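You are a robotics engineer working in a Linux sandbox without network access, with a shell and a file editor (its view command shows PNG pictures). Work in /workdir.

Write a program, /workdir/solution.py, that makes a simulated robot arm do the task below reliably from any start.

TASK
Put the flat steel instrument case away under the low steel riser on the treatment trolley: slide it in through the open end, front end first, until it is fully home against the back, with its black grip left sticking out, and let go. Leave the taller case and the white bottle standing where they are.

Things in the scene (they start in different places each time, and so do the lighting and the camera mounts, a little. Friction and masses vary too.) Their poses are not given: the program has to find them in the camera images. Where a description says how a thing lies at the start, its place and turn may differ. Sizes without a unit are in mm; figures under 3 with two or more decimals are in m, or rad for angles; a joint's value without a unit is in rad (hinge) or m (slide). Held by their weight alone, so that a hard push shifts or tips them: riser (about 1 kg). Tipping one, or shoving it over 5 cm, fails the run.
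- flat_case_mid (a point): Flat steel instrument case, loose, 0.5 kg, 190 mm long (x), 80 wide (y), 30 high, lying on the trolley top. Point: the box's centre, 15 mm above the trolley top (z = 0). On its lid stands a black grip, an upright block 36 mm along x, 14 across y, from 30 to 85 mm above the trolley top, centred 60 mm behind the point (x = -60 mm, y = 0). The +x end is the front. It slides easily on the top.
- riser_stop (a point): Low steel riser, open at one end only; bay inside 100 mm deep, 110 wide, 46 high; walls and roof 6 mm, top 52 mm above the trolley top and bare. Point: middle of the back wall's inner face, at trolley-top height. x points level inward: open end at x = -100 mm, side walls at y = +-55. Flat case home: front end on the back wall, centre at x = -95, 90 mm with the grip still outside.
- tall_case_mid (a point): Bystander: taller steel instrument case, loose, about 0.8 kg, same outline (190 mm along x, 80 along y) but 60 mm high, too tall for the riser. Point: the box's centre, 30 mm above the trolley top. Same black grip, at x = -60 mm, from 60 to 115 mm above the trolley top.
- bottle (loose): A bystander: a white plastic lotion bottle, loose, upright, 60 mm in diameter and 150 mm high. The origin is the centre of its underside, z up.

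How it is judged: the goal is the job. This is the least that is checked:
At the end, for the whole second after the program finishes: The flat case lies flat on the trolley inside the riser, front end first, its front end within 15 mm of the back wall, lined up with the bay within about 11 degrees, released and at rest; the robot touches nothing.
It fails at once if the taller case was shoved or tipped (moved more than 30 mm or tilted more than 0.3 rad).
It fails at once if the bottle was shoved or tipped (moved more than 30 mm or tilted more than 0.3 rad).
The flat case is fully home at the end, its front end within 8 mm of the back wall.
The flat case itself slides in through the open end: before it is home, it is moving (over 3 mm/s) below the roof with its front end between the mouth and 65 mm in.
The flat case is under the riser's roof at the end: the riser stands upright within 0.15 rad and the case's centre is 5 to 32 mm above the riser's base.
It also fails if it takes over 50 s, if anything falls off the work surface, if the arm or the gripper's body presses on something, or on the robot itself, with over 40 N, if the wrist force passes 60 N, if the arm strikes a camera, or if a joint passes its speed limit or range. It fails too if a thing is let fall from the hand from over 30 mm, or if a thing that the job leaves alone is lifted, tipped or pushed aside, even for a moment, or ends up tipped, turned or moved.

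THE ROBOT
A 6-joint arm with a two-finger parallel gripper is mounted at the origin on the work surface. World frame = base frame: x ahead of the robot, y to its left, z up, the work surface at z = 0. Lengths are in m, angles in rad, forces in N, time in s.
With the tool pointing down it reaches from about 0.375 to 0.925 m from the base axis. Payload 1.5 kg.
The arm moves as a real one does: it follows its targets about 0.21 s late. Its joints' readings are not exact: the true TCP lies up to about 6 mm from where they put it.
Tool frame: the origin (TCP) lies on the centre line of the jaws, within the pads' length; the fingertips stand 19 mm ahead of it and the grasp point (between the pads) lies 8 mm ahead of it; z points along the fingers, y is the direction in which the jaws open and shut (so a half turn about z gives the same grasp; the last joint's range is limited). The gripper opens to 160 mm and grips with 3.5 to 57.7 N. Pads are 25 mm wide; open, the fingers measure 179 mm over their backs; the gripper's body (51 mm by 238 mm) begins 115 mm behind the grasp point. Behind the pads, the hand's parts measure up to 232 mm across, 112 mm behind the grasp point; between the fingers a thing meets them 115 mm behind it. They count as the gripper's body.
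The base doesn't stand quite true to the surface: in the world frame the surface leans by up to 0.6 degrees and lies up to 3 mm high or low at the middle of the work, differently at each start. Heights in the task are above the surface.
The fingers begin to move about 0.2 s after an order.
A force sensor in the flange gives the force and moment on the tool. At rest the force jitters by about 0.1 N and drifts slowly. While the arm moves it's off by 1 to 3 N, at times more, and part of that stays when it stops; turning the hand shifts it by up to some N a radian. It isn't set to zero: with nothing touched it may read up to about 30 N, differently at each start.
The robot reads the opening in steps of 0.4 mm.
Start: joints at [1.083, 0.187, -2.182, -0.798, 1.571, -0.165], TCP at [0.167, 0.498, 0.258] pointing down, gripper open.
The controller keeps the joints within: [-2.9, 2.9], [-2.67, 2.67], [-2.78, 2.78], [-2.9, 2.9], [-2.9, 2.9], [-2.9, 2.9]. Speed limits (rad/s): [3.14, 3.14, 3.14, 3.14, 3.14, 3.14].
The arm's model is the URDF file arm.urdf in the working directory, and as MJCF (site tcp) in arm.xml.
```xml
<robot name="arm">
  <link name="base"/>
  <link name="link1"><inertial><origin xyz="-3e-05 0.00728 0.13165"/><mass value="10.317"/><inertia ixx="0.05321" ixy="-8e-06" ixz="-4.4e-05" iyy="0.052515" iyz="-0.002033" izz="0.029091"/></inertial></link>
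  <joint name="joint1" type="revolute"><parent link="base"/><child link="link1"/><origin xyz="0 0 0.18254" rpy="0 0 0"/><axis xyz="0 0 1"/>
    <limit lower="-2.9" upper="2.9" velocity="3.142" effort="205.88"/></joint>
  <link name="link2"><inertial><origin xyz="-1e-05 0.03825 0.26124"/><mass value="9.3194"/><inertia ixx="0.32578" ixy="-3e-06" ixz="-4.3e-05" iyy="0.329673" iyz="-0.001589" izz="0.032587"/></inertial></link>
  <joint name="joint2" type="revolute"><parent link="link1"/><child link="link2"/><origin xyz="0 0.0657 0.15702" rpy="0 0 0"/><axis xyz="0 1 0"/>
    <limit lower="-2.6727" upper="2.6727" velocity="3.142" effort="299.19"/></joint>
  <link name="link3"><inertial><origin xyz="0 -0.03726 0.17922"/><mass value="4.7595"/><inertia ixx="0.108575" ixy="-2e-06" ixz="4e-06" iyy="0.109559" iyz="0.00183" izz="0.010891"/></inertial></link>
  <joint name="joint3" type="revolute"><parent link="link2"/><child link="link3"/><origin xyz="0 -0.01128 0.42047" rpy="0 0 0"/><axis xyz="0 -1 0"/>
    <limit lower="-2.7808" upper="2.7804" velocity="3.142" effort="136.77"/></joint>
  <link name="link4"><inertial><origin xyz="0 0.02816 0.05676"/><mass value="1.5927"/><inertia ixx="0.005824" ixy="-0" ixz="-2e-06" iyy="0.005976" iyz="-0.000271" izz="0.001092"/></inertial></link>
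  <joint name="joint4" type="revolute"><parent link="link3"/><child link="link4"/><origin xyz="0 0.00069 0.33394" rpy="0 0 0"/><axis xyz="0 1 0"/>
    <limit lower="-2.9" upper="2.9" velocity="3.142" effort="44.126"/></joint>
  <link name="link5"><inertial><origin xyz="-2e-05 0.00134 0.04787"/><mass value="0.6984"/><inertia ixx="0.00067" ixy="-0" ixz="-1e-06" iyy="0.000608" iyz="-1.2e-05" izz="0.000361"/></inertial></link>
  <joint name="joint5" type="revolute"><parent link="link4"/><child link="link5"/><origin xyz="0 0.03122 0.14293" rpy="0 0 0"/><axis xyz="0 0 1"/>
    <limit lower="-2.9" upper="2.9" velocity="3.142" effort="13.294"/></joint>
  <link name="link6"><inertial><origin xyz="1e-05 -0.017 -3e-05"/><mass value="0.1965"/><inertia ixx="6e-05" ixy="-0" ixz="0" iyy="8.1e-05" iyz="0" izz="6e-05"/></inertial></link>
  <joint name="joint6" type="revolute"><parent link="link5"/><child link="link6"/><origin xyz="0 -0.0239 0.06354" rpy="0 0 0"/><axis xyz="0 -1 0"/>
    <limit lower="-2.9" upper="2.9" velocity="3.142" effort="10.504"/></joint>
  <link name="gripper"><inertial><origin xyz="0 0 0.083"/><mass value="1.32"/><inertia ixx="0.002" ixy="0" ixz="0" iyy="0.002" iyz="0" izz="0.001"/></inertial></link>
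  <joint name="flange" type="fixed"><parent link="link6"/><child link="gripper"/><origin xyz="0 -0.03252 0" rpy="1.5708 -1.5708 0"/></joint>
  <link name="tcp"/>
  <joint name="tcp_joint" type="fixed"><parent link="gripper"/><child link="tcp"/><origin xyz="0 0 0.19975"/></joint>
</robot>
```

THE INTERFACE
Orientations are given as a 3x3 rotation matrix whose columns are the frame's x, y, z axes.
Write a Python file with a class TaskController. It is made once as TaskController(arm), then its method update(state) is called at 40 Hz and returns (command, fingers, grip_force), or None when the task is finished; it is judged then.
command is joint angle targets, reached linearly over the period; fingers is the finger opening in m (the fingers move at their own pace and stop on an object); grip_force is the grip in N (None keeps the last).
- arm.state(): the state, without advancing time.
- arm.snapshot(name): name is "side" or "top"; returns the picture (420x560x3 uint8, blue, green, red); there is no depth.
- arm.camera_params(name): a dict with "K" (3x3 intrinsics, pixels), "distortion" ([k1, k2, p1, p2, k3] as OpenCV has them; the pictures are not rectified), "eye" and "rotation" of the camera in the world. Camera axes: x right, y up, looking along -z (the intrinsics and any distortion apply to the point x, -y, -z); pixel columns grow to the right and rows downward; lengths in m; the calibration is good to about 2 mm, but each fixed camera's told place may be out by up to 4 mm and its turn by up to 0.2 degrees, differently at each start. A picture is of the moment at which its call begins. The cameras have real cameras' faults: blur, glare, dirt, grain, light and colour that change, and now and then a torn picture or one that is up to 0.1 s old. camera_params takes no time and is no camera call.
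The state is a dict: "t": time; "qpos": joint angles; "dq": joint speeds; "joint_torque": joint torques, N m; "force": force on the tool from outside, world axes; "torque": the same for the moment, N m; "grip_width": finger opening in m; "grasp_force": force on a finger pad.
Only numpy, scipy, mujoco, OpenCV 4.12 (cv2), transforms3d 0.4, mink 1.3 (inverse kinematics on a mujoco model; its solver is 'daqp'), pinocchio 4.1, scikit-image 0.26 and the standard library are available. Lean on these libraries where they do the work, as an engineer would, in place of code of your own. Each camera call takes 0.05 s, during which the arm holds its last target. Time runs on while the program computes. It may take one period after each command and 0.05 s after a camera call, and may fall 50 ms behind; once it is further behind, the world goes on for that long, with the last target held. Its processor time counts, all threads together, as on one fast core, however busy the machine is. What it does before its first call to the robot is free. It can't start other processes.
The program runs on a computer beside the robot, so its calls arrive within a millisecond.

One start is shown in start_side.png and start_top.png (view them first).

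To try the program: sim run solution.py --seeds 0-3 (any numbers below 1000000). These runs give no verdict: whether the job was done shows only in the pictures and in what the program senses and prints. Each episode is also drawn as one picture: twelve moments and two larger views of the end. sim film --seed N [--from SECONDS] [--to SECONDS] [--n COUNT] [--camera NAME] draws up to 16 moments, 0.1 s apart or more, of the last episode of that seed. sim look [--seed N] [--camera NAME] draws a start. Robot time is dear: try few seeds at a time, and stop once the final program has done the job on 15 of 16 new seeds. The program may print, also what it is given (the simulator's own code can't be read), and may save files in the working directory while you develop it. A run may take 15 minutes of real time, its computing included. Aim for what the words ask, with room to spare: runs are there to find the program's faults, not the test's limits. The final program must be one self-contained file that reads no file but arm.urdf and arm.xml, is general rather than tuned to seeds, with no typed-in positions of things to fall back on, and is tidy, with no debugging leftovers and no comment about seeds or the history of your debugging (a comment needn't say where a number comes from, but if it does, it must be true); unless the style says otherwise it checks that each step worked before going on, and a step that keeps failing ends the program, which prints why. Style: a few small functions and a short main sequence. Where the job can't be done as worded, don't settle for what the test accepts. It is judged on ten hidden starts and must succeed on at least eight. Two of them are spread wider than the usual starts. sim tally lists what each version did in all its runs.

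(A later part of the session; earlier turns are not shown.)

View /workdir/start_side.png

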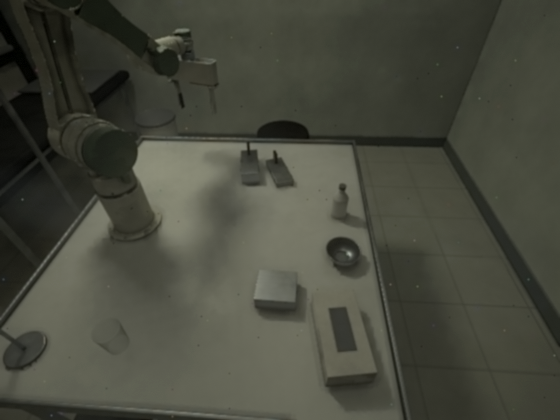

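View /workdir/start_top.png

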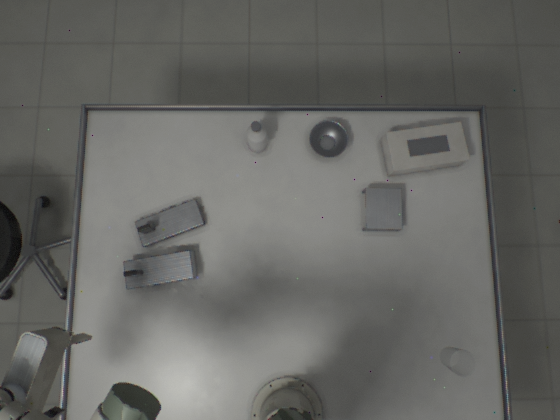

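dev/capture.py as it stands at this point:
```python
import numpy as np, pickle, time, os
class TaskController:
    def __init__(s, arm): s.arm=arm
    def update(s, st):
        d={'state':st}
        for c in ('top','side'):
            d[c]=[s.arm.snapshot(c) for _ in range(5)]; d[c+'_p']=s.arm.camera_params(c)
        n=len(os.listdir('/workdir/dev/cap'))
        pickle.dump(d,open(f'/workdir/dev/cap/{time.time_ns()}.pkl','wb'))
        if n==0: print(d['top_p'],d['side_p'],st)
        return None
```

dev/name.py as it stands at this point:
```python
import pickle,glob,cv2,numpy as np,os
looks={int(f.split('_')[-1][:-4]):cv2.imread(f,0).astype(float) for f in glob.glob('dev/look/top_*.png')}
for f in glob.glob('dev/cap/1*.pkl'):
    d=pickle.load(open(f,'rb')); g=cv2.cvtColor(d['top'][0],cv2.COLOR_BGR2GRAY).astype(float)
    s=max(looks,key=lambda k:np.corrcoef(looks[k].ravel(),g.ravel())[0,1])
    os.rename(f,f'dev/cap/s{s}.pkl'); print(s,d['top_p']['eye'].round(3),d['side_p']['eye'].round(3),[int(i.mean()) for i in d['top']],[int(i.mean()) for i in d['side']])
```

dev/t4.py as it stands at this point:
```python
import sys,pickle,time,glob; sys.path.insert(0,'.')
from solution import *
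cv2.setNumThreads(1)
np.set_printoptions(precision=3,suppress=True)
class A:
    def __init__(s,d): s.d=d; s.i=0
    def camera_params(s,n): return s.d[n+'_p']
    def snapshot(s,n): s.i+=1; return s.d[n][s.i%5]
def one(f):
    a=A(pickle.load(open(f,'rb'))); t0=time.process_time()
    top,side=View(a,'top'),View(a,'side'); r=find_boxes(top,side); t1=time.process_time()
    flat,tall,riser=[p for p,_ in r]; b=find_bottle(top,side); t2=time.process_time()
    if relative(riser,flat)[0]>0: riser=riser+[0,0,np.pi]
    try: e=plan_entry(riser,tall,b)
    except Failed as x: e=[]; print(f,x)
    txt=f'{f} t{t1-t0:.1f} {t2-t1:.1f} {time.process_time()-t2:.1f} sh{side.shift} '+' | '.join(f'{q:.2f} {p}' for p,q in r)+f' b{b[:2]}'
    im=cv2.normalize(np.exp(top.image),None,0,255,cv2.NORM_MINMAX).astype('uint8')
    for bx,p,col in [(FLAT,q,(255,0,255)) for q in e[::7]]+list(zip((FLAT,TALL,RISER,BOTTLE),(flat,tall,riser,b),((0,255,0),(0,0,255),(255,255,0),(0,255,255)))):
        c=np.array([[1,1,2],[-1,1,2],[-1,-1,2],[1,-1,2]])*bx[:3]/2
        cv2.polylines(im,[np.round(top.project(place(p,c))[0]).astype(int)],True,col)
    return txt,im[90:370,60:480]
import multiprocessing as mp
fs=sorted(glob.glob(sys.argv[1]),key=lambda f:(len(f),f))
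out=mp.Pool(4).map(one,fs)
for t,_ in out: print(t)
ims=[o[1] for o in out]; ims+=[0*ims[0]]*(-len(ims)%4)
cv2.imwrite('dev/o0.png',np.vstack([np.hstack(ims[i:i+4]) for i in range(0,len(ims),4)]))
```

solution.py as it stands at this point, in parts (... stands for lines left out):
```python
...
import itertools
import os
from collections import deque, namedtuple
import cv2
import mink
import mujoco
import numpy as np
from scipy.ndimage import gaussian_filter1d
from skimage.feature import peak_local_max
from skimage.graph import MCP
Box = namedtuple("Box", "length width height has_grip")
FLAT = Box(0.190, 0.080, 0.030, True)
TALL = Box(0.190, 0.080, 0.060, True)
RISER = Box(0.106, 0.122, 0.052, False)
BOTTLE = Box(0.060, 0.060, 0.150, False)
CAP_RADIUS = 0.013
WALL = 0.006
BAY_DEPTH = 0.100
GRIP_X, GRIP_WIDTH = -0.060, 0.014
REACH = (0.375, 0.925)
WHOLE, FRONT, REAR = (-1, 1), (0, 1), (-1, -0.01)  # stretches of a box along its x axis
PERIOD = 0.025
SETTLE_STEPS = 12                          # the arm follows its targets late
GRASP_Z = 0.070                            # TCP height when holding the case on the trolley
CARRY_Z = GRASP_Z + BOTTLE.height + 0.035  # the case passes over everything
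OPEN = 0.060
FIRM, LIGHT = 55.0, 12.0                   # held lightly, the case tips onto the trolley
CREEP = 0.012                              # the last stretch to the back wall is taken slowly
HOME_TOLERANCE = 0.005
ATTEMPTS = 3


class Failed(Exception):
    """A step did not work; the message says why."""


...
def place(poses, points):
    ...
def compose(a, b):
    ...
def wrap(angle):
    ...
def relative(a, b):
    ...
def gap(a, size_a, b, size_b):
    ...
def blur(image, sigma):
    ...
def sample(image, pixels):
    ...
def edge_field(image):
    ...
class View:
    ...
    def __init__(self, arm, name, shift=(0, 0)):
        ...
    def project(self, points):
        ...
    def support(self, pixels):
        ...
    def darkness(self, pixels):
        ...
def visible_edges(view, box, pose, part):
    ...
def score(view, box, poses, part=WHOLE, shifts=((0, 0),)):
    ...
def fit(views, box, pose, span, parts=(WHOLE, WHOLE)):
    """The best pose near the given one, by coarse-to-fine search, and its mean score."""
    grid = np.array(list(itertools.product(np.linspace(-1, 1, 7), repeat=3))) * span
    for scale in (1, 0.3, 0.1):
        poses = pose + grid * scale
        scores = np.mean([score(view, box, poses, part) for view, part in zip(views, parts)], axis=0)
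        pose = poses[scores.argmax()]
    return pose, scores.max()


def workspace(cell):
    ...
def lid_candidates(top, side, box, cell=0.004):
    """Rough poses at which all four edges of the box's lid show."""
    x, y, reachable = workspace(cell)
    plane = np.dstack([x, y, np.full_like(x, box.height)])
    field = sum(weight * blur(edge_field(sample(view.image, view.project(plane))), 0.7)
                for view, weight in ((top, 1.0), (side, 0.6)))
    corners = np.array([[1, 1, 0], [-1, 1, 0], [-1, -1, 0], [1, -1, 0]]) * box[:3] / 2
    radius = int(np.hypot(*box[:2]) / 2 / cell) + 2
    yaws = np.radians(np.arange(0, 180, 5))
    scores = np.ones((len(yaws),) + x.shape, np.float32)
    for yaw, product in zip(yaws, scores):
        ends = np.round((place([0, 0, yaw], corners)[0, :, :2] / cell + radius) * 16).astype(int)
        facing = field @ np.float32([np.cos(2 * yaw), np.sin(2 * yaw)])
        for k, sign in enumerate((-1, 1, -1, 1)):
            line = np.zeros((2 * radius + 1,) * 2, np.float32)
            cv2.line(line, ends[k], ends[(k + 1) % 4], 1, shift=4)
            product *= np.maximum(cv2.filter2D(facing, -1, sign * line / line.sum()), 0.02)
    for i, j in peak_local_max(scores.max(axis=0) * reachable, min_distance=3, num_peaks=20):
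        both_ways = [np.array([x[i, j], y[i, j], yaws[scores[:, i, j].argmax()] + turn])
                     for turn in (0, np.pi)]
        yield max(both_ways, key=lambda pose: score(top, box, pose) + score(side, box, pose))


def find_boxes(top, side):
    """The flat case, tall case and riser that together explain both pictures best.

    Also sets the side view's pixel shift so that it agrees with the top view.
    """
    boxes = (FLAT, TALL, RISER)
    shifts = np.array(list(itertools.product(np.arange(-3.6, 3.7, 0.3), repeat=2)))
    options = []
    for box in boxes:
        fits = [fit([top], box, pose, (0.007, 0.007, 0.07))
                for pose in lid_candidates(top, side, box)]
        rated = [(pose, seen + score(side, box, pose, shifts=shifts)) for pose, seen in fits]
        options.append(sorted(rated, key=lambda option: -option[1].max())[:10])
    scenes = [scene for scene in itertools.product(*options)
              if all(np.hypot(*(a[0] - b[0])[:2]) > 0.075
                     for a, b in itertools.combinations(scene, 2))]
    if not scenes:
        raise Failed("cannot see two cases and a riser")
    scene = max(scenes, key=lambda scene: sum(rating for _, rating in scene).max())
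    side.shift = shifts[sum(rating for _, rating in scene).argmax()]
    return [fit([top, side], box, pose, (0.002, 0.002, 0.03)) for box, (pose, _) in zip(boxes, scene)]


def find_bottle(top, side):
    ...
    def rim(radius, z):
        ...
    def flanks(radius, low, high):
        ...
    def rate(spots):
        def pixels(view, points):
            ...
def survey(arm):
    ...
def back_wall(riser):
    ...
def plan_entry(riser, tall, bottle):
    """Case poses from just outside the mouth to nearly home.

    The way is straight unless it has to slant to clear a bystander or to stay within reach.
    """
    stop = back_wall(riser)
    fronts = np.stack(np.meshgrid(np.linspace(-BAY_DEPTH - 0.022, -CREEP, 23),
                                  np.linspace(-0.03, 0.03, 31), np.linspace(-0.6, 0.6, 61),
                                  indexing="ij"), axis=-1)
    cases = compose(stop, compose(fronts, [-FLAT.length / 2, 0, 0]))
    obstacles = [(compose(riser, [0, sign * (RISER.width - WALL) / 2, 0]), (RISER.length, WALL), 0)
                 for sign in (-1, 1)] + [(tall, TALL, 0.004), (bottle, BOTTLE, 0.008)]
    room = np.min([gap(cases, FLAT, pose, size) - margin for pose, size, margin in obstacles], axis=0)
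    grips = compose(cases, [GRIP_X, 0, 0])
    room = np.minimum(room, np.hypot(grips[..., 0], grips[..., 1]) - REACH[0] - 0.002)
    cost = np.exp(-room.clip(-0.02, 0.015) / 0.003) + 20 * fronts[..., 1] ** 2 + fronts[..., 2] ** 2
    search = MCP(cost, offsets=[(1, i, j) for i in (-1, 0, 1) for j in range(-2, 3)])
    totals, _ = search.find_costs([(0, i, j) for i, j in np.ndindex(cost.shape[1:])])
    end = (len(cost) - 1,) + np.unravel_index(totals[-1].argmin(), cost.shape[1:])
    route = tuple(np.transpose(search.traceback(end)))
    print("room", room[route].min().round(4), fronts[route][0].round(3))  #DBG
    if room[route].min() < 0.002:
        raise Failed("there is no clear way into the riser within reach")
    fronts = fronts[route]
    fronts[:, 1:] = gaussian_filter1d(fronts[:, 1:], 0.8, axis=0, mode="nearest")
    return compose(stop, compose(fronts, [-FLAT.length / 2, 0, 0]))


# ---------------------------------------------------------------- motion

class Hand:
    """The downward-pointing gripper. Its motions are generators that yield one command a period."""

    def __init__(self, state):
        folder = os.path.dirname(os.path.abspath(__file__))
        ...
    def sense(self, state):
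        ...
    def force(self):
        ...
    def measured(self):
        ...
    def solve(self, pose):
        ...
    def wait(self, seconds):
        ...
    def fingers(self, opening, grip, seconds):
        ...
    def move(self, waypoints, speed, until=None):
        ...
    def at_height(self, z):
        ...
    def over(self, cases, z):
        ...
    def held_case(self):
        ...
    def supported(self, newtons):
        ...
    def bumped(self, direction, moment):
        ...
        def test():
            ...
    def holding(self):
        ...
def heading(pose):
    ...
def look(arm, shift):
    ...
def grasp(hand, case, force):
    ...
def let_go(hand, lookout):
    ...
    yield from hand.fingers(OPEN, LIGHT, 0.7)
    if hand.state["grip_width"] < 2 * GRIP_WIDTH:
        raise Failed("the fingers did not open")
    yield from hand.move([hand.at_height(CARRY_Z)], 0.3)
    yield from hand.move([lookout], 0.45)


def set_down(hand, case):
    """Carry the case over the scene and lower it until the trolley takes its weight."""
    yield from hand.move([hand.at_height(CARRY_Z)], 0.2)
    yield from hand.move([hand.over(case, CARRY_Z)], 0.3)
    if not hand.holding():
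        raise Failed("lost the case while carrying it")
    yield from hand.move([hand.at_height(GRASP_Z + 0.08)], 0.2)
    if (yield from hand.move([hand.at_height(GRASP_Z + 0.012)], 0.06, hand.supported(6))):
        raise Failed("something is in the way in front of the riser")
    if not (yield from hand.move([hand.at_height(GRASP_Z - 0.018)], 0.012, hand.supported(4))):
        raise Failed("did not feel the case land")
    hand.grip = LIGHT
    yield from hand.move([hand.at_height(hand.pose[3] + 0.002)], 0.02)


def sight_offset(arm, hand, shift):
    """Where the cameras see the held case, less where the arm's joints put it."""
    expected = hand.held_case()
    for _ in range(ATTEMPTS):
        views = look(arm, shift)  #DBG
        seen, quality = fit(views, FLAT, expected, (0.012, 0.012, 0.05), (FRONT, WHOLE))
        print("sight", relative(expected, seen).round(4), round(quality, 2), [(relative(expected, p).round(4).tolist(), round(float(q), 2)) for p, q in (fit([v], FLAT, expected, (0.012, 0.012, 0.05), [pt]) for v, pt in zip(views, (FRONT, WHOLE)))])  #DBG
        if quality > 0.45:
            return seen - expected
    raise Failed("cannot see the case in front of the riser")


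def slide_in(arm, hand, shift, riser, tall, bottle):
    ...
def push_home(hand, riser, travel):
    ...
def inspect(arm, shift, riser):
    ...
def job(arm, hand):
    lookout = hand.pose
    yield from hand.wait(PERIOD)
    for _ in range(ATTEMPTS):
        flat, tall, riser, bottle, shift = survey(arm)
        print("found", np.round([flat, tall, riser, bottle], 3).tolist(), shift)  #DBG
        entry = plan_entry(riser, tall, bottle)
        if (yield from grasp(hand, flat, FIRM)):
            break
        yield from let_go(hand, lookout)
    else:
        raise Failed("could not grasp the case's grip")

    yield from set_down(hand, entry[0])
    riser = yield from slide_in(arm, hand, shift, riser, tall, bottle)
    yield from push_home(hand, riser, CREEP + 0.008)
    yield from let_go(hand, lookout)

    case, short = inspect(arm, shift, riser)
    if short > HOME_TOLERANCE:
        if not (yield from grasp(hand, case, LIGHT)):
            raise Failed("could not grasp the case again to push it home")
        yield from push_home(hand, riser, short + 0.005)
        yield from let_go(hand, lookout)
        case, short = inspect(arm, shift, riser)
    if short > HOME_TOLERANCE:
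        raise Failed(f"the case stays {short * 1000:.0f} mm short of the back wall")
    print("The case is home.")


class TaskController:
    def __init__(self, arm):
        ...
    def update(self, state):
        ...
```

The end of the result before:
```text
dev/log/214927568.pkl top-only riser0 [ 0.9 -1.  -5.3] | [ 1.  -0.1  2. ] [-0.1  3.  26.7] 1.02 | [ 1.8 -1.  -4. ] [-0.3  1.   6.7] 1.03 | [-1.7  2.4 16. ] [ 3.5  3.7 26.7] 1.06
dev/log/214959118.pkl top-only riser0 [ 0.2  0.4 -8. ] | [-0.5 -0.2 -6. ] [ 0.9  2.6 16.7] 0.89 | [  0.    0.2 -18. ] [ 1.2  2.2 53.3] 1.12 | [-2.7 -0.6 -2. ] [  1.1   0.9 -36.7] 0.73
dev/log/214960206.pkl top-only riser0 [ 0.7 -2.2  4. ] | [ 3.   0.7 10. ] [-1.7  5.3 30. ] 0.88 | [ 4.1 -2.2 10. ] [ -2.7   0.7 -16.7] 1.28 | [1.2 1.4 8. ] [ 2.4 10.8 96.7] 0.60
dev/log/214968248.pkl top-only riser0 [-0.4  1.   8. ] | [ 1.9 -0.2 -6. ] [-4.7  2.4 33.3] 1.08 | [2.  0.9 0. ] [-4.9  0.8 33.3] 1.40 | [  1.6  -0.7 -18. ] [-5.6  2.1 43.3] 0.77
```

```bash
cd /workdir; cat > dev/t7.py <<'E'
import sys,pickle,glob; sys.path.insert(0,'.')
from solution import *
class A:
    def __init__(s,d,k): s.d=d; s.S=[i for n,i in d['shots']][k:]
    def camera_params(s,n): return s.d[n+'_p']
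    def snapshot(s,n): return s.S.pop(0)
rows=[]
for f in sys.argv[1:]:
    d=pickle.load(open(f,'rb')); v0=look(A(d,0),(0,0)); (flat,_),_,(riser,_)=find_boxes(*v0); sh=v0[1].shift
    if relative(riser,flat)[0]>0: riser=riser+[0,0,np.pi]
    V=look(A(d,-10),sh)
    bay,q=fit(V[:1],RISER,riser,(.007,.007,.06)); home=compose(back_wall(bay),[-.095,0,0])
    c,q2=fit(V[:1],FLAT,compose(home,[-.005,0,0]),(.012,.012,.1),(REAR,REAR))
    u0,w0=V[0].project(np.array([*home[:2],.04])).astype(int)-[45,32]; r=[]
    for v,draw in((V[0],0),(V[0],1)):
        im=cv2.resize(cv2.normalize(v.image[w0:w0+64,u0:u0+95],None,0,255,cv2.NORM_MINMAX).astype('uint8'),None,fx=9,fy=9,interpolation=cv2.INTER_CUBIC)
        if draw:
          for b,p,pt in((RISER,bay,WHOLE),(FLAT,c,REAR)):
            for q in v.project(place(p,visible_edges(v,b,p,pt))).reshape(-1,2): cv2.circle(im,tuple(((q-[u0,w0]+.5)*9).astype(int).tolist()),1,(0,255,0),-1)
        r.append(im)
    rows.append(np.hstack(r))
cv2.imwrite('dev/z.png',np.vstack(rows))
E
python dev/t7.py dev/log/214968248.pkl dev/log/214960206.pkl dev/log/214927568.pkl
```

View /workdir/dev/z.png

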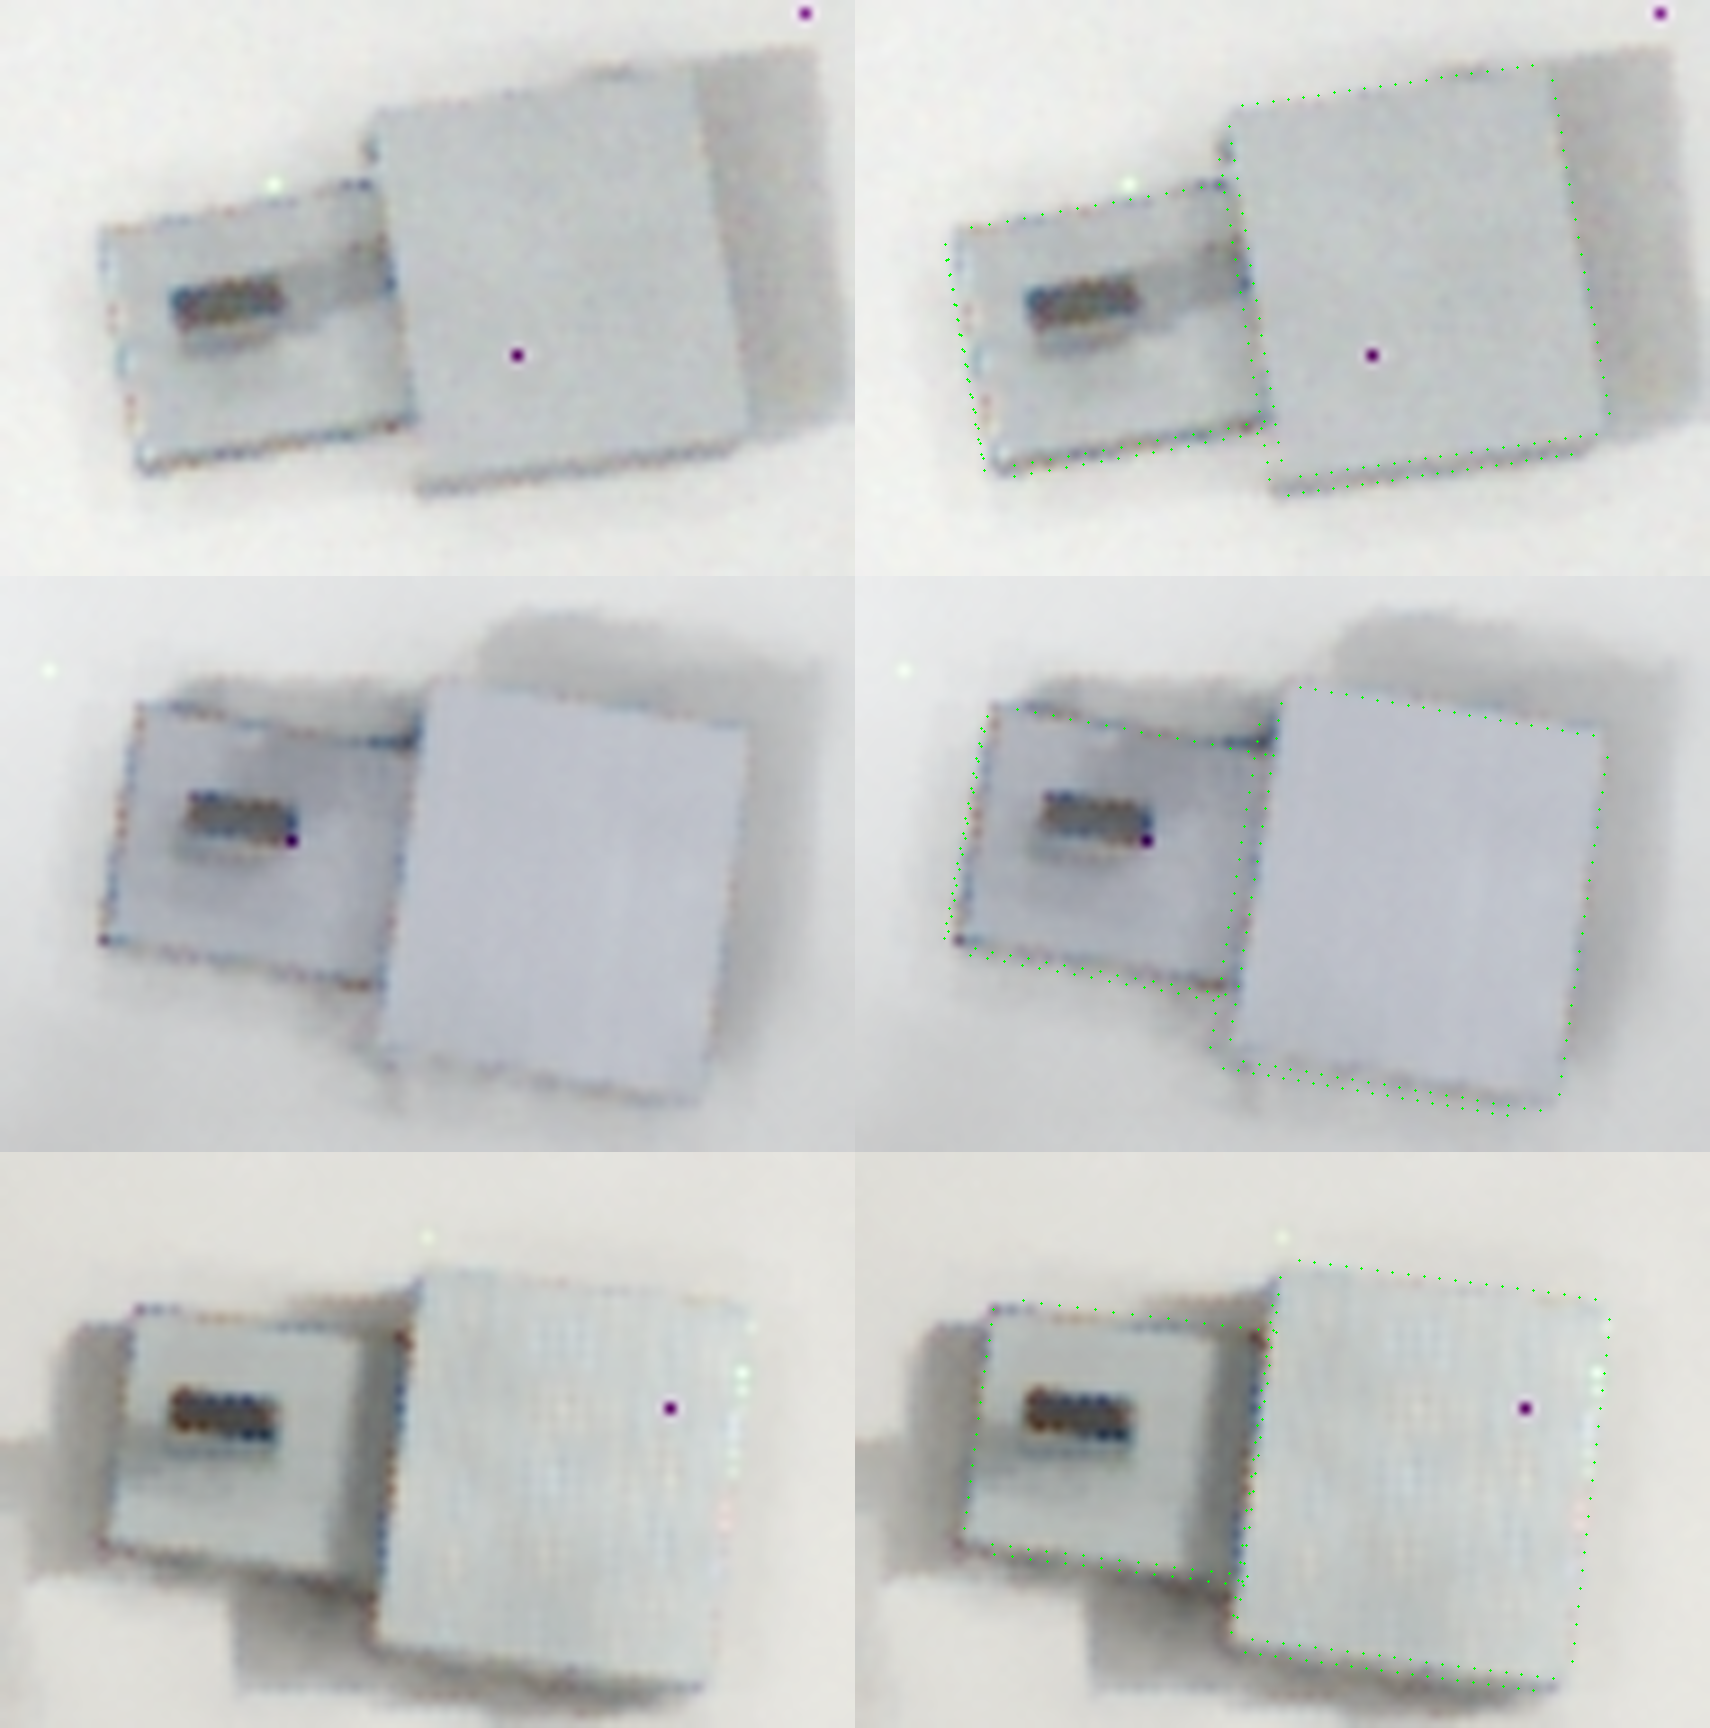

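```bash
cd /workdir; python - <<'E'
s=open('solution.py').read()
def rep(a,b):
    global s
    assert a in s,a
    s=s.replace(a,b)
rep("(0.012, 0.012, 0.05)","(0.012, 0.012, 0.006)")
rep("HOME_TOLERANCE = 0.005\n","HOME_TOLERANCE = 0.006\nLAST_RETRY_TIME = 35.0                     # a later second push would not end in time\n")
rep('''    hand.grip = LIGHT
    yield from hand.move([hand.at_height(hand.pose[3] + 0.002)], 0.02)
''','''    yield from ease(hand)
''')
rep("def set_down(",'''def ease(hand):
    """Hold the case lightly with most of its weight off the trolley, so that it slides freely."""
    hand.grip = LIGHT
    yield from hand.move([hand.at_height(hand.pose[3] + 0.002)], 0.02)


def set_down(''')
rep('''    if short > HOME_TOLERANCE:
        if not''','''    if short > HOME_TOLERANCE and hand.state["t"] < LAST_RETRY_TIME:
        if not''')
rep('''        yield from push_home(hand, riser, short + 0.005)''','''        yield from ease(hand)
        yield from hand.wait(0.5)
        yield from push_home(hand, riser, short + 0.005)''')
rep("the case stays {short","the case looks {short")
open('solution.py','w').write(s)
E
time (for s in $(seq 100 259); do f=$(sim look --seed $s --camera top | awk '{print $2}'); mv $f dev/look/top_$s.png; done)
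cat > dev/scan.py <<'E'
import sys,pickle,io,contextlib; sys.path.insert(0,'.')
from solution import *
cv2.setNumThreads(1); np.set_printoptions(precision=3,suppress=True)
P=pickle.load(open('dev/cap/s12.pkl','rb'))['top_p']
class A:
    def __init__(s,i): s.i=i
    def camera_params(s,n): return P
    def snapshot(s,n): return s.i
def one(s):
    top=View(A(cv2.imread(f'dev/look/top_{s}.png')),'top'); mid=Box(.19,.08,.045,True)
    c=sorted([fit([top],mid,p,(.007,.007,.07)) for p in lid_candidates(top,top,mid) if p[1]>0],key=lambda r:-r[1])
    a=c[0][0]; b=[p for p,_ in c if np.hypot(*(p-a)[:2])>.08][0]
    r=max([fit([top],RISER,p,(.007,.007,.07)) for p in lid_candidates(top,top,RISER) if p[0]<.72 and -.5<p[1]<.05],key=lambda r:r[1])[0]
    if relative(r,a)[0]>0: r=r+[0,0,np.pi]
    lane=compose(r,[-.053-.117,0,0]); 
    g=[float(gap(lane,(.234,.08),t,TALL)) for t in (a,b)]
    return s,min(g),np.hypot(*compose(r,[-.053-.177,0,0])[:2]),float(gap(a,FLAT,b,TALL)),*r[:2],wrap(r[2]+np.pi/2),*a[:2],wrap(a[2]+np.pi/2),*b[:2],wrap(b[2]+np.pi/2)
import multiprocessing as mp
R=np.array(mp.Pool(4).map(one,range(100,260))); np.save('dev/scan.npy',R)
np.set_printoptions(linewidth=200)
print(np.percentile(R,[0,2,50,98,100],axis=0))
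for k in (1,2,3): print(k); print(R[np.argsort(R[:,k])[:12]])
E
OMP_NUM_THREADS=1 python dev/scan.py
```

```text
[[100.     -0.054   0.382   0.024   0.354  -0.376  -0.2     0.286   0.114  -2.954   0.264   0.085  -3.123]
 [103.18   -0.038   0.397   0.027   0.386  -0.357  -0.18    0.335   0.125  -0.521   0.362   0.139  -3.041]
 [179.5     0.067   0.515   0.058   0.519  -0.21    0.007   0.481   0.252   0.023   0.569   0.27    0.03 ]
 [255.82    0.244   0.659   0.204   0.637  -0.103   0.215   0.682   0.377   0.668   0.704   0.426   3.004]
 [259.      0.275   0.665   0.388   0.646  -0.077   0.226   0.698   0.388   3.09    0.928   0.671   3.093]]
1
[[182.     -0.054   0.479   0.129   0.454  -0.126  -0.059   0.437   0.163   0.023   0.642   0.286   0.113]
 [164.     -0.052   0.553   0.073   0.518  -0.151  -0.132   0.576   0.179   0.03    0.404   0.295   0.205]
 [203.     -0.044   0.51    0.291   0.479  -0.114  -0.078   0.479   0.225   3.09    0.504   0.654  -1.56 ]
 [244.     -0.038   0.4     0.047   0.405  -0.126   0.08    0.435   0.215  -0.085   0.563   0.165  -0.163]
 [107.     -0.036   0.485   0.048   0.493  -0.105   0.106   0.549   0.35    0.554   0.425   0.199  -0.266]
 [241.     -0.034   0.455   0.105   0.436  -0.102  -0.002   0.424   0.247   0.037   0.616   0.339   0.349]
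 [179.     -0.032   0.642   0.117   0.597  -0.138  -0.17    0.65    0.211  -0.25    0.453   0.24   -0.255]
 [197.     -0.03    0.591   0.158   0.591  -0.12    0.044   0.408   0.245   0.137   0.669   0.136  -0.432]
 [232.     -0.03    0.66    0.135   0.634  -0.153  -0.097   0.436   0.208  -0.146   0.664   0.2    -0.012]
 [154.     -0.027   0.467   0.044   0.413  -0.117  -0.182   0.535   0.363   0.351   0.445   0.245   0.387]
 [228.     -0.026   0.602   0.052   0.58   -0.188  -0.09    0.569   0.17    0.033   0.657   0.42    0.189]
 [191.     -0.023   0.578   0.047   0.568  -0.139  -0.012   0.51    0.351   0.057   0.636   0.216   2.948]]
2
[[230.      0.104   0.382   0.031   0.432  -0.23    0.217   0.4     0.33    0.193   0.528   0.244  -0.123]
 [130.      0.117   0.392   0.055   0.384  -0.242  -0.038   0.521   0.238  -0.321   0.685   0.325  -0.052]
 [156.      0.16    0.395   0.066   0.354  -0.309  -0.142   0.437   0.227  -0.13    0.62    0.295   0.481]
 [157.      0.142   0.396   0.029   0.369  -0.219  -0.115   0.616   0.292   0.019   0.472   0.304  -0.413]
 [244.     -0.038   0.4     0.047   0.405  -0.126   0.08    0.435   0.215  -0.085   0.563   0.165  -0.163]
 [170.      0.108   0.402   0.15    0.437  -0.185   0.163   0.368   0.309  -0.255   0.636   0.288   0.163]
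 [169.      0.077   0.402   0.041   0.42   -0.248   0.08    0.54    0.199   0.259   0.402   0.21    0.079]
 [187.      0.048   0.404   0.11    0.394  -0.206  -0.04    0.604   0.237   0.14    0.403   0.226  -3.123]
 [151.      0.146   0.405   0.163   0.404  -0.327   0.048   0.644   0.227   0.313   0.388   0.205   0.172]
 [239.      0.046   0.406   0.041   0.395  -0.303  -0.021   0.495   0.114  -0.294   0.639   0.313  -0.262]
 [129.      0.056   0.407   0.071   0.449  -0.184   0.191   0.404   0.254   0.151   0.568   0.234   0.245]
 [252.      0.153   0.408   0.128   0.405  -0.291   0.007   0.456   0.245  -0.14    0.663   0.158  -0.054]]
3
[[193.      0.088   0.529   0.024   0.488  -0.215  -0.182   0.424   0.302   0.155   0.548   0.253  -0.12 ]
 [196.      0.024   0.461   0.026   0.502  -0.232   0.182   0.554   0.329   0.45    0.452   0.179  -0.245]
 [253.      0.189   0.497   0.026   0.508  -0.274   0.059   0.396   0.289   0.165   0.498   0.367   0.09 ]
 [251.      0.105   0.43    0.027   0.416  -0.252  -0.055   0.465   0.24    0.193   0.617   0.242  -0.333]
 [165.     -0.016   0.415   0.027   0.44   -0.136   0.154   0.435   0.233  -0.09    0.55    0.338   0.391]
 [116.      0.065   0.509   0.027   0.552  -0.159   0.208   0.466   0.283   0.13    0.567   0.358   0.184]
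 [234.      0.019   0.528   0.027   0.488  -0.109  -0.113   0.427   0.293   0.016   0.54    0.314  -0.045]
 [214.      0.046   0.443   0.027   0.476  -0.162   0.168   0.582   0.143  -0.168   0.501   0.349  -0.091]
 [258.      0.139   0.631   0.028   0.589  -0.142  -0.156   0.394   0.273   0.104   0.5     0.362   0.37 ]
 [168.      0.192   0.51    0.028   0.524  -0.343   0.118   0.408   0.225   0.005   0.518   0.303   0.085]
 [157.      0.142   0.396   0.029   0.369  -0.219  -0.115   0.616   0.292   0.019   0.472   0.304  -0.413]
 [102.      0.203   0.591   0.029   0.578  -0.281  -0.049   0.506   0.304   0.273   0.385   0.308   0.344]]

real	4m52.929s
user	0m5.933s
sys	0m2.001s
```

```bash
cd /workdir; mkdir -p dev/cap0; mv dev/cap/s* dev/cap0; sim run dev/capture.py --seeds 182,164,203,244,107,241,179,197,232,154,228,191 | grep -c ran; python dev/name.py >/dev/null;  OMP_NUM_THREADS=1 python dev/t4.py 'dev/cap/s*.pkl'
```

View /workdir/dev/o0.png

```text
12
bottle 3.62 1.97
room 0.015 [-0.122  0.     0.   ]
bottle 4.29 1.16
room 0.015 [-0.122  0.     0.   ]
bottle 4.52 1.37
room 0.015 [-0.122  0.     0.   ]
bottle 4.03 1.57
room 0.015 [-0.122  0.     0.   ]
bottle 4.1 1.15
room 0.0086 [-0.122 -0.008  0.2  ]
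bottle 3.71 1.4
room 0.0046 [-0.122 -0.008  0.46 ]
bottle 3.2 1.9
room 0.015 [-0.122  0.     0.   ]
bottle 4.55 2.31
room 0.015 [-0.122  0.     0.   ]
bottle 4.77 1.64
room -0.0034 [-0.122  0.02  -0.6  ]
dev/cap/s244.pkl there is no clear way into the riser within reach
dev/cap/s107.pkl t3.2 0.5 0.1 sh[-0.6  0.3] 0.76 [0.539 0.352 2.104] | 1.14 [0.412 0.189 4.439] | 0.89 [ 0.477 -0.115  1.673] b[0.76  0.108]
dev/cap/s154.pkl t3.2 0.5 0.1 sh[1.8 2.1] 0.76 [0.539 0.36  1.922] | 0.82 [0.444 0.238 1.979] | 0.93 [ 0.41  -0.166  1.46 ] b[0.732 0.024]
dev/cap/s164.pkl t3.3 0.5 0.1 sh[ 1.5 -0.9] 1.16 [0.565 0.197 4.75 ] | 1.22 [0.39  0.313 4.93 ] | 0.90 [ 0.502 -0.135  4.58 ] b[0.804 0.056]
dev/cap/s179.pkl t3.3 0.5 0.1 sh[-1.2  2.1] 1.30 [0.667 0.214 4.465] | 1.16 [0.466 0.241 4.468] | 1.03 [ 0.613 -0.141  1.421] b[0.804 0.06 ]
dev/cap/s182.pkl t3.5 0.6 0.1 sh[-0.   0.9] 1.41 [0.455 0.169 4.724] | 1.18 [0.655 0.284 4.81 ] | 0.97 [ 0.468 -0.119  1.492] b[0.78  0.068]
dev/cap/s191.pkl t3.4 0.6 0.1 sh[-0. -0.] 1.32 [0.526 0.385 4.755] | 1.05 [0.647 0.238 4.496] | 1.10 [ 0.568 -0.111  4.683] b[0.8   0.096]
dev/cap/s197.pkl t3.4 0.6 0.1 sh[ 1.5 -0.3] 1.05 [0.663 0.168 4.257] | 1.39 [0.396 0.276 4.832] | 1.16 [ 0.575 -0.093  4.743] b[0.788 0.108]
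dev/cap/s203.pkl t3.3 0.6 0.1 sh[0.6 0.6] 1.33 [0.489 0.237 4.63 ] | 1.13 [0.613 0.339 4.82 ] | 1.07 [ 0.478 -0.102  1.468] b[0.784 0.032]
dev/cap/s228.pkl t3.3 0.6 0.1 sh[-0.6  0.6] 1.38 [0.551 0.181 4.737] | 1.22 [0.634 0.431 4.874] | 1.03 [ 0.559 -0.165  4.621] b[ 0.776 -0.012]
dev/cap/s232.pkl t3.3 0.5 0.1 sh[1.5 0.6] 0.78 [0.419 0.236 1.362] | 1.31 [0.643 0.219 4.683] | 1.05 [ 0.61  -0.132  1.471] b[0.744 0.068]
dev/cap/s241.pkl t3.4 0.6 0.1 sh[-0.6 -0. ] 1.06 [0.615 0.333 5.038] | 1.24 [0.415 0.239 4.714] | 1.10 [ 0.419 -0.103  4.685] b[0.772 0.068]
dev/cap/s244.pkl t3.3 0.6 0.1 sh[-0.6 -1.5] 1.34 [0.554 0.166 4.534] | 1.26 [0.426 0.216 4.603] | 1.03 [ 0.391 -0.122  1.635] b[0.772 0.016]
```

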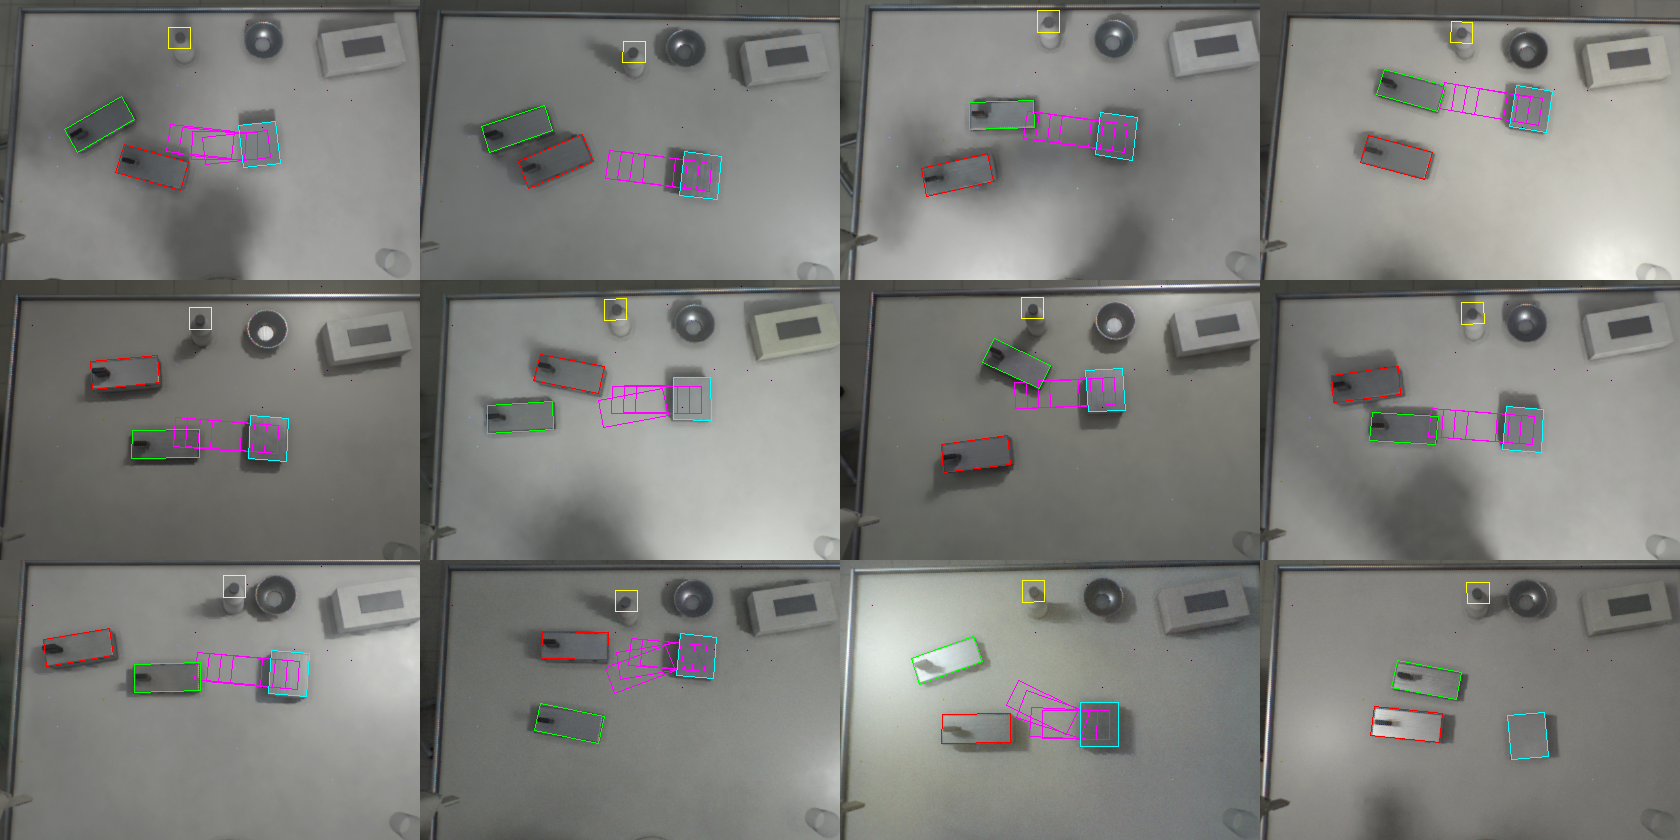

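```bash
cd /workdir; python - <<'E'
s=open('solution.py').read()
def between(a,b,new):
    global s
    i=s.index(a); j=s.index(b,i); s=s[:i]+new+s[j:]
def rep(a,b):
    global s
    assert a in s,a
    s=s.replace(a,b)
between("        both_ways =","def find_boxes",'''        for turn in (0, np.pi) if box.has_grip else (0,):
            yield np.array([x[i, j], y[i, j], yaws[scores[:, i, j].argmax()] + turn])


''')
between("    stop = back_wall(riser)\n","# ---------------------------------------------------------------- motion",'''    def case_poses(fronts):
        return compose(back_wall(riser), compose(fronts, [-FLAT.length / 2, 0, 0]))

    fronts = np.stack(np.meshgrid(np.linspace(-BAY_DEPTH - 0.044, -CREEP, 34),
                                  np.linspace(-0.03, 0.03, 31), np.linspace(-0.7, 0.7, 71),
                                  indexing="ij"), axis=-1)
    cases = case_poses(fronts)
    walls = [compose(riser, [0, sign * (RISER.width - WALL) / 2, 0]) for sign in (-1, 1)]
    room = np.min([gap(cases, FLAT, wall, (RISER.length, WALL)) for wall in walls] + [
        gap(cases, FLAT, tall, TALL) - 0.004,
        gap(cases, FLAT, bottle, BOTTLE) - 0.008,
        np.linalg.norm(compose(cases, [GRIP_X, 0, 0])[..., :2], axis=-1) - REACH[0] - 0.002], axis=0)
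    cost = np.exp(-room.clip(-0.02, 0.015) / 0.003) + 20 * fronts[..., 1] ** 2 + fronts[..., 2] ** 2
    clear_of_roof = gap(cases, FLAT, riser, RISER) > 0.013
    clear_of_roof &= fronts[..., 0] < -BAY_DEPTH
    search = MCP(cost, offsets=list(itertools.product((0, 1), (-1, 0, 1), (-1, 0, 1))))
    totals, _ = search.find_costs(np.argwhere(clear_of_roof))
    end = (len(cost) - 1,) + np.unravel_index(totals[-1].argmin(), cost.shape[1:])
    route = tuple(np.transpose(search.traceback(end)))
    print("room", room[route].min().round(4), fronts[route][0].round(3), fronts[route][-1].round(3), len(route[0]))  #DBG
    if room[route].min() < 0.001:
        raise Failed("there is no clear way into the riser within reach")
    return case_poses(gaussian_filter1d(fronts[route], 0.8, axis=0, mode="nearest"))


''')
rep("np.linspace(-1, 1, 7), repeat=3))) * span\n    for scale in (1, 0.3, 0.1):","np.linspace(-1, 1, 7), repeat=3))) * span\n    for scale in (1, 0.3, 0.1):")
open('solution.py','w').write(s)
E
cp dev/cap0/* dev/cap/; sed -i 's/    return txt,im/    return txt,im/' dev/t4.py; OMP_NUM_THREADS=1 python dev/t4.py 'dev/cap/s*.pkl' | grep -v -E '^bottle|room 0.015 '
```

```text
room 0.008 [-0.12  -0.012  0.16 ] [-0.012  0.     0.   ] 28
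room 0.0089 [-0.12  0.01 -0.16] [-0.012  0.     0.   ] 28
room 0.0067 [-0.132 -0.014  0.46 ] [-0.012  0.     0.   ] 38
dev/cap/s0.pkl t4.0 0.5 0.1 sh[-1.2 -0. ] 1.23 [0.529 0.372 4.95 ] | 1.15 [0.308 0.426 5.143] | 1.03 [ 0.416 -0.317  1.373] b[0.792 0.044]
dev/cap/s1.pkl t4.1 0.6 0.2 sh[1.2 2.7] 1.17 [0.669 0.174 4.569] | 1.04 [0.472 0.27  4.5  ] | 0.98 [ 0.622 -0.067  1.741] b[0.784 0.02 ]
dev/cap/s2.pkl t4.0 0.6 0.1 sh[-0.9 -0. ] 1.22 [0.605 0.334 4.368] | 1.28 [0.419 0.271 4.795] | 0.85 [ 0.449 -0.223  1.417] b[0.796 0.068]
dev/cap/s3.pkl t3.9 0.6 0.1 sh[0.3 1.8] 1.27 [0.499 0.344 4.707] | 1.22 [0.381 0.304 4.799] | 1.09 [ 0.417 -0.135  1.612] b[0.768 0.092]
dev/cap/s4.pkl t3.9 0.6 0.1 sh[ 0.3 -0.3] 1.31 [0.53  0.274 4.624] | 1.29 [0.314 0.344 5.052] | 1.03 [ 0.608 -0.108  1.399] b[0.756 0.096]
dev/cap/s5.pkl t3.9 0.5 0.1 sh[-0.6  1.2] 1.21 [0.443 0.206 4.638] | 1.22 [0.576 0.355 4.881] | 0.79 [ 0.44  -0.151  1.495] b[0.752 0.108]
dev/cap/s6.pkl t4.0 0.6 0.2 sh[ 1.2 -1.2] 1.25 [0.453 0.345 4.778] | 1.24 [0.584 0.26  4.722] | 1.07 [ 0.544 -0.316  1.523] b[0.784 0.088]
dev/cap/s7.pkl t4.0 0.5 0.1 sh[-0.9  0.3] 1.32 [0.51  0.157 4.747] | 1.34 [0.394 0.282 4.762] | 1.01 [ 0.457 -0.27   1.461] b[0.744 0.04 ]
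dev/cap/s8.pkl t3.7 0.5 0.1 sh[-0.   1.5] 1.31 [0.424 0.285 4.695] | 1.18 [0.604 0.244 4.345] | 1.02 [ 0.405 -0.217  1.682] b[0.744 0.044]
dev/cap/s9.pkl t3.9 0.5 0.1 sh[-2.4  0.3] 1.21 [0.521 0.433 5.246] | 1.14 [0.625 0.242 4.198] | 1.09 [ 0.573 -0.122  1.685] b[0.76  0.136]
dev/cap/s10.pkl t3.9 0.6 0.1 sh[-0.  -0.9] 1.19 [0.542 0.401 4.863] | 0.98 [0.412 0.207 4.445] | 0.94 [ 0.51  -0.203  1.424] b[0.772 0.092]
dev/cap/s11.pkl t4.0 0.6 0.2 sh[1.2 0.9] 1.20 [0.537 0.242 4.37 ] | 1.03 [0.724 0.197 4.441] | 1.01 [ 0.455 -0.248  1.386] b[0.74  0.008]
dev/cap/s12.pkl t3.8 0.6 0.1 sh[-2.1 -0.3] 1.37 [0.558 0.378 4.798] | 1.38 [0.46  0.203 4.907] | 1.01 [ 0.524 -0.078  1.452] b[0.732 0.052]
dev/cap/s13.pkl t3.9 0.5 0.1 sh[-1.5  0.3] 1.24 [0.565 0.388 4.931] | 1.20 [0.393 0.326 5.169] | 1.09 [ 0.566 -0.132  1.476] b[0.74 0.06]
dev/cap/s14.pkl t3.9 0.6 0.2 sh[-0.3  1.8] 1.20 [0.433 0.372 4.976] | 1.35 [0.569 0.315 4.767] | 1.03 [ 0.53  -0.178  1.722] b[0.748 0.076]
dev/cap/s15.pkl t4.1 0.6 0.1 sh[-0.3  0.9] 1.30 [0.555 0.302 4.828] | 1.24 [0.757 0.419 4.922] | 1.08 [ 0.491 -0.094  1.395] b[0.812 0.016]
dev/cap/s107.pkl t4.0 0.6 0.1 sh[-0.6  0.3] 1.16 [0.54  0.353 5.25 ] | 1.14 [0.412 0.189 4.439] | 0.89 [ 0.477 -0.115  1.673] b[0.76  0.108]
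dev/cap/s154.pkl t4.0 0.6 0.1 sh[1.8 2.1] 1.13 [0.538 0.361 5.071] | 1.13 [0.445 0.238 5.107] | 0.93 [ 0.41  -0.166  1.46 ] b[0.732 0.024]
dev/cap/s164.pkl t3.9 0.5 0.1 sh[ 1.5 -0.9] 1.16 [0.565 0.197 4.75 ] | 1.22 [0.39  0.313 4.93 ] | 0.90 [ 0.502 -0.135  1.438] b[0.804 0.056]
dev/cap/s179.pkl t3.8 0.5 0.1 sh[-1.2  2.1] 1.30 [0.667 0.214 4.465] | 1.16 [0.466 0.241 4.468] | 1.03 [ 0.613 -0.141  1.421] b[0.804 0.06 ]
dev/cap/s182.pkl t4.1 0.6 0.1 sh[-0.   0.9] 1.41 [0.455 0.169 4.724] | 1.18 [0.655 0.284 4.81 ] | 0.97 [ 0.468 -0.119  1.492] b[0.78  0.068]
dev/cap/s191.pkl t3.9 0.6 0.2 sh[-0. -0.] 1.32 [0.526 0.385 4.755] | 1.05 [0.647 0.238 4.496] | 1.10 [ 0.568 -0.111  1.541] b[0.8   0.096]
dev/cap/s197.pkl t4.0 0.6 0.2 sh[ 1.5 -0.3] 1.05 [0.663 0.168 4.257] | 1.39 [0.396 0.276 4.832] | 1.16 [ 0.575 -0.093  1.601] b[0.788 0.108]
dev/cap/s203.pkl t3.9 0.5 0.1 sh[0.6 0.6] 1.33 [0.489 0.237 4.63 ] | 1.13 [0.613 0.339 4.82 ] | 1.07 [ 0.478 -0.102  1.468] b[0.784 0.032]
dev/cap/s228.pkl t3.8 0.6 0.2 sh[-0.6  0.6] 1.38 [0.551 0.181 4.737] | 1.22 [0.634 0.431 4.874] | 1.03 [ 0.559 -0.165  1.479] b[ 0.776 -0.012]
dev/cap/s232.pkl t4.0 0.6 0.1 sh[1.5 0.9] 1.20 [0.421 0.239 4.568] | 1.31 [0.643 0.219 4.682] | 1.05 [ 0.61  -0.132  1.469] b[0.744 0.068]
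dev/cap/s241.pkl t3.9 0.6 0.2 sh[-0.6 -0. ] 1.06 [0.615 0.333 5.038] | 1.24 [0.415 0.239 4.714] | 1.10 [ 0.419 -0.103  1.543] b[0.772 0.068]
dev/cap/s244.pkl t3.9 0.6 0.1 sh[-0.6 -1.5] 1.34 [0.554 0.166 4.534] | 1.26 [0.426 0.216 4.603] | 1.03 [ 0.391 -0.122  1.635] b[0.772 0.016]
```

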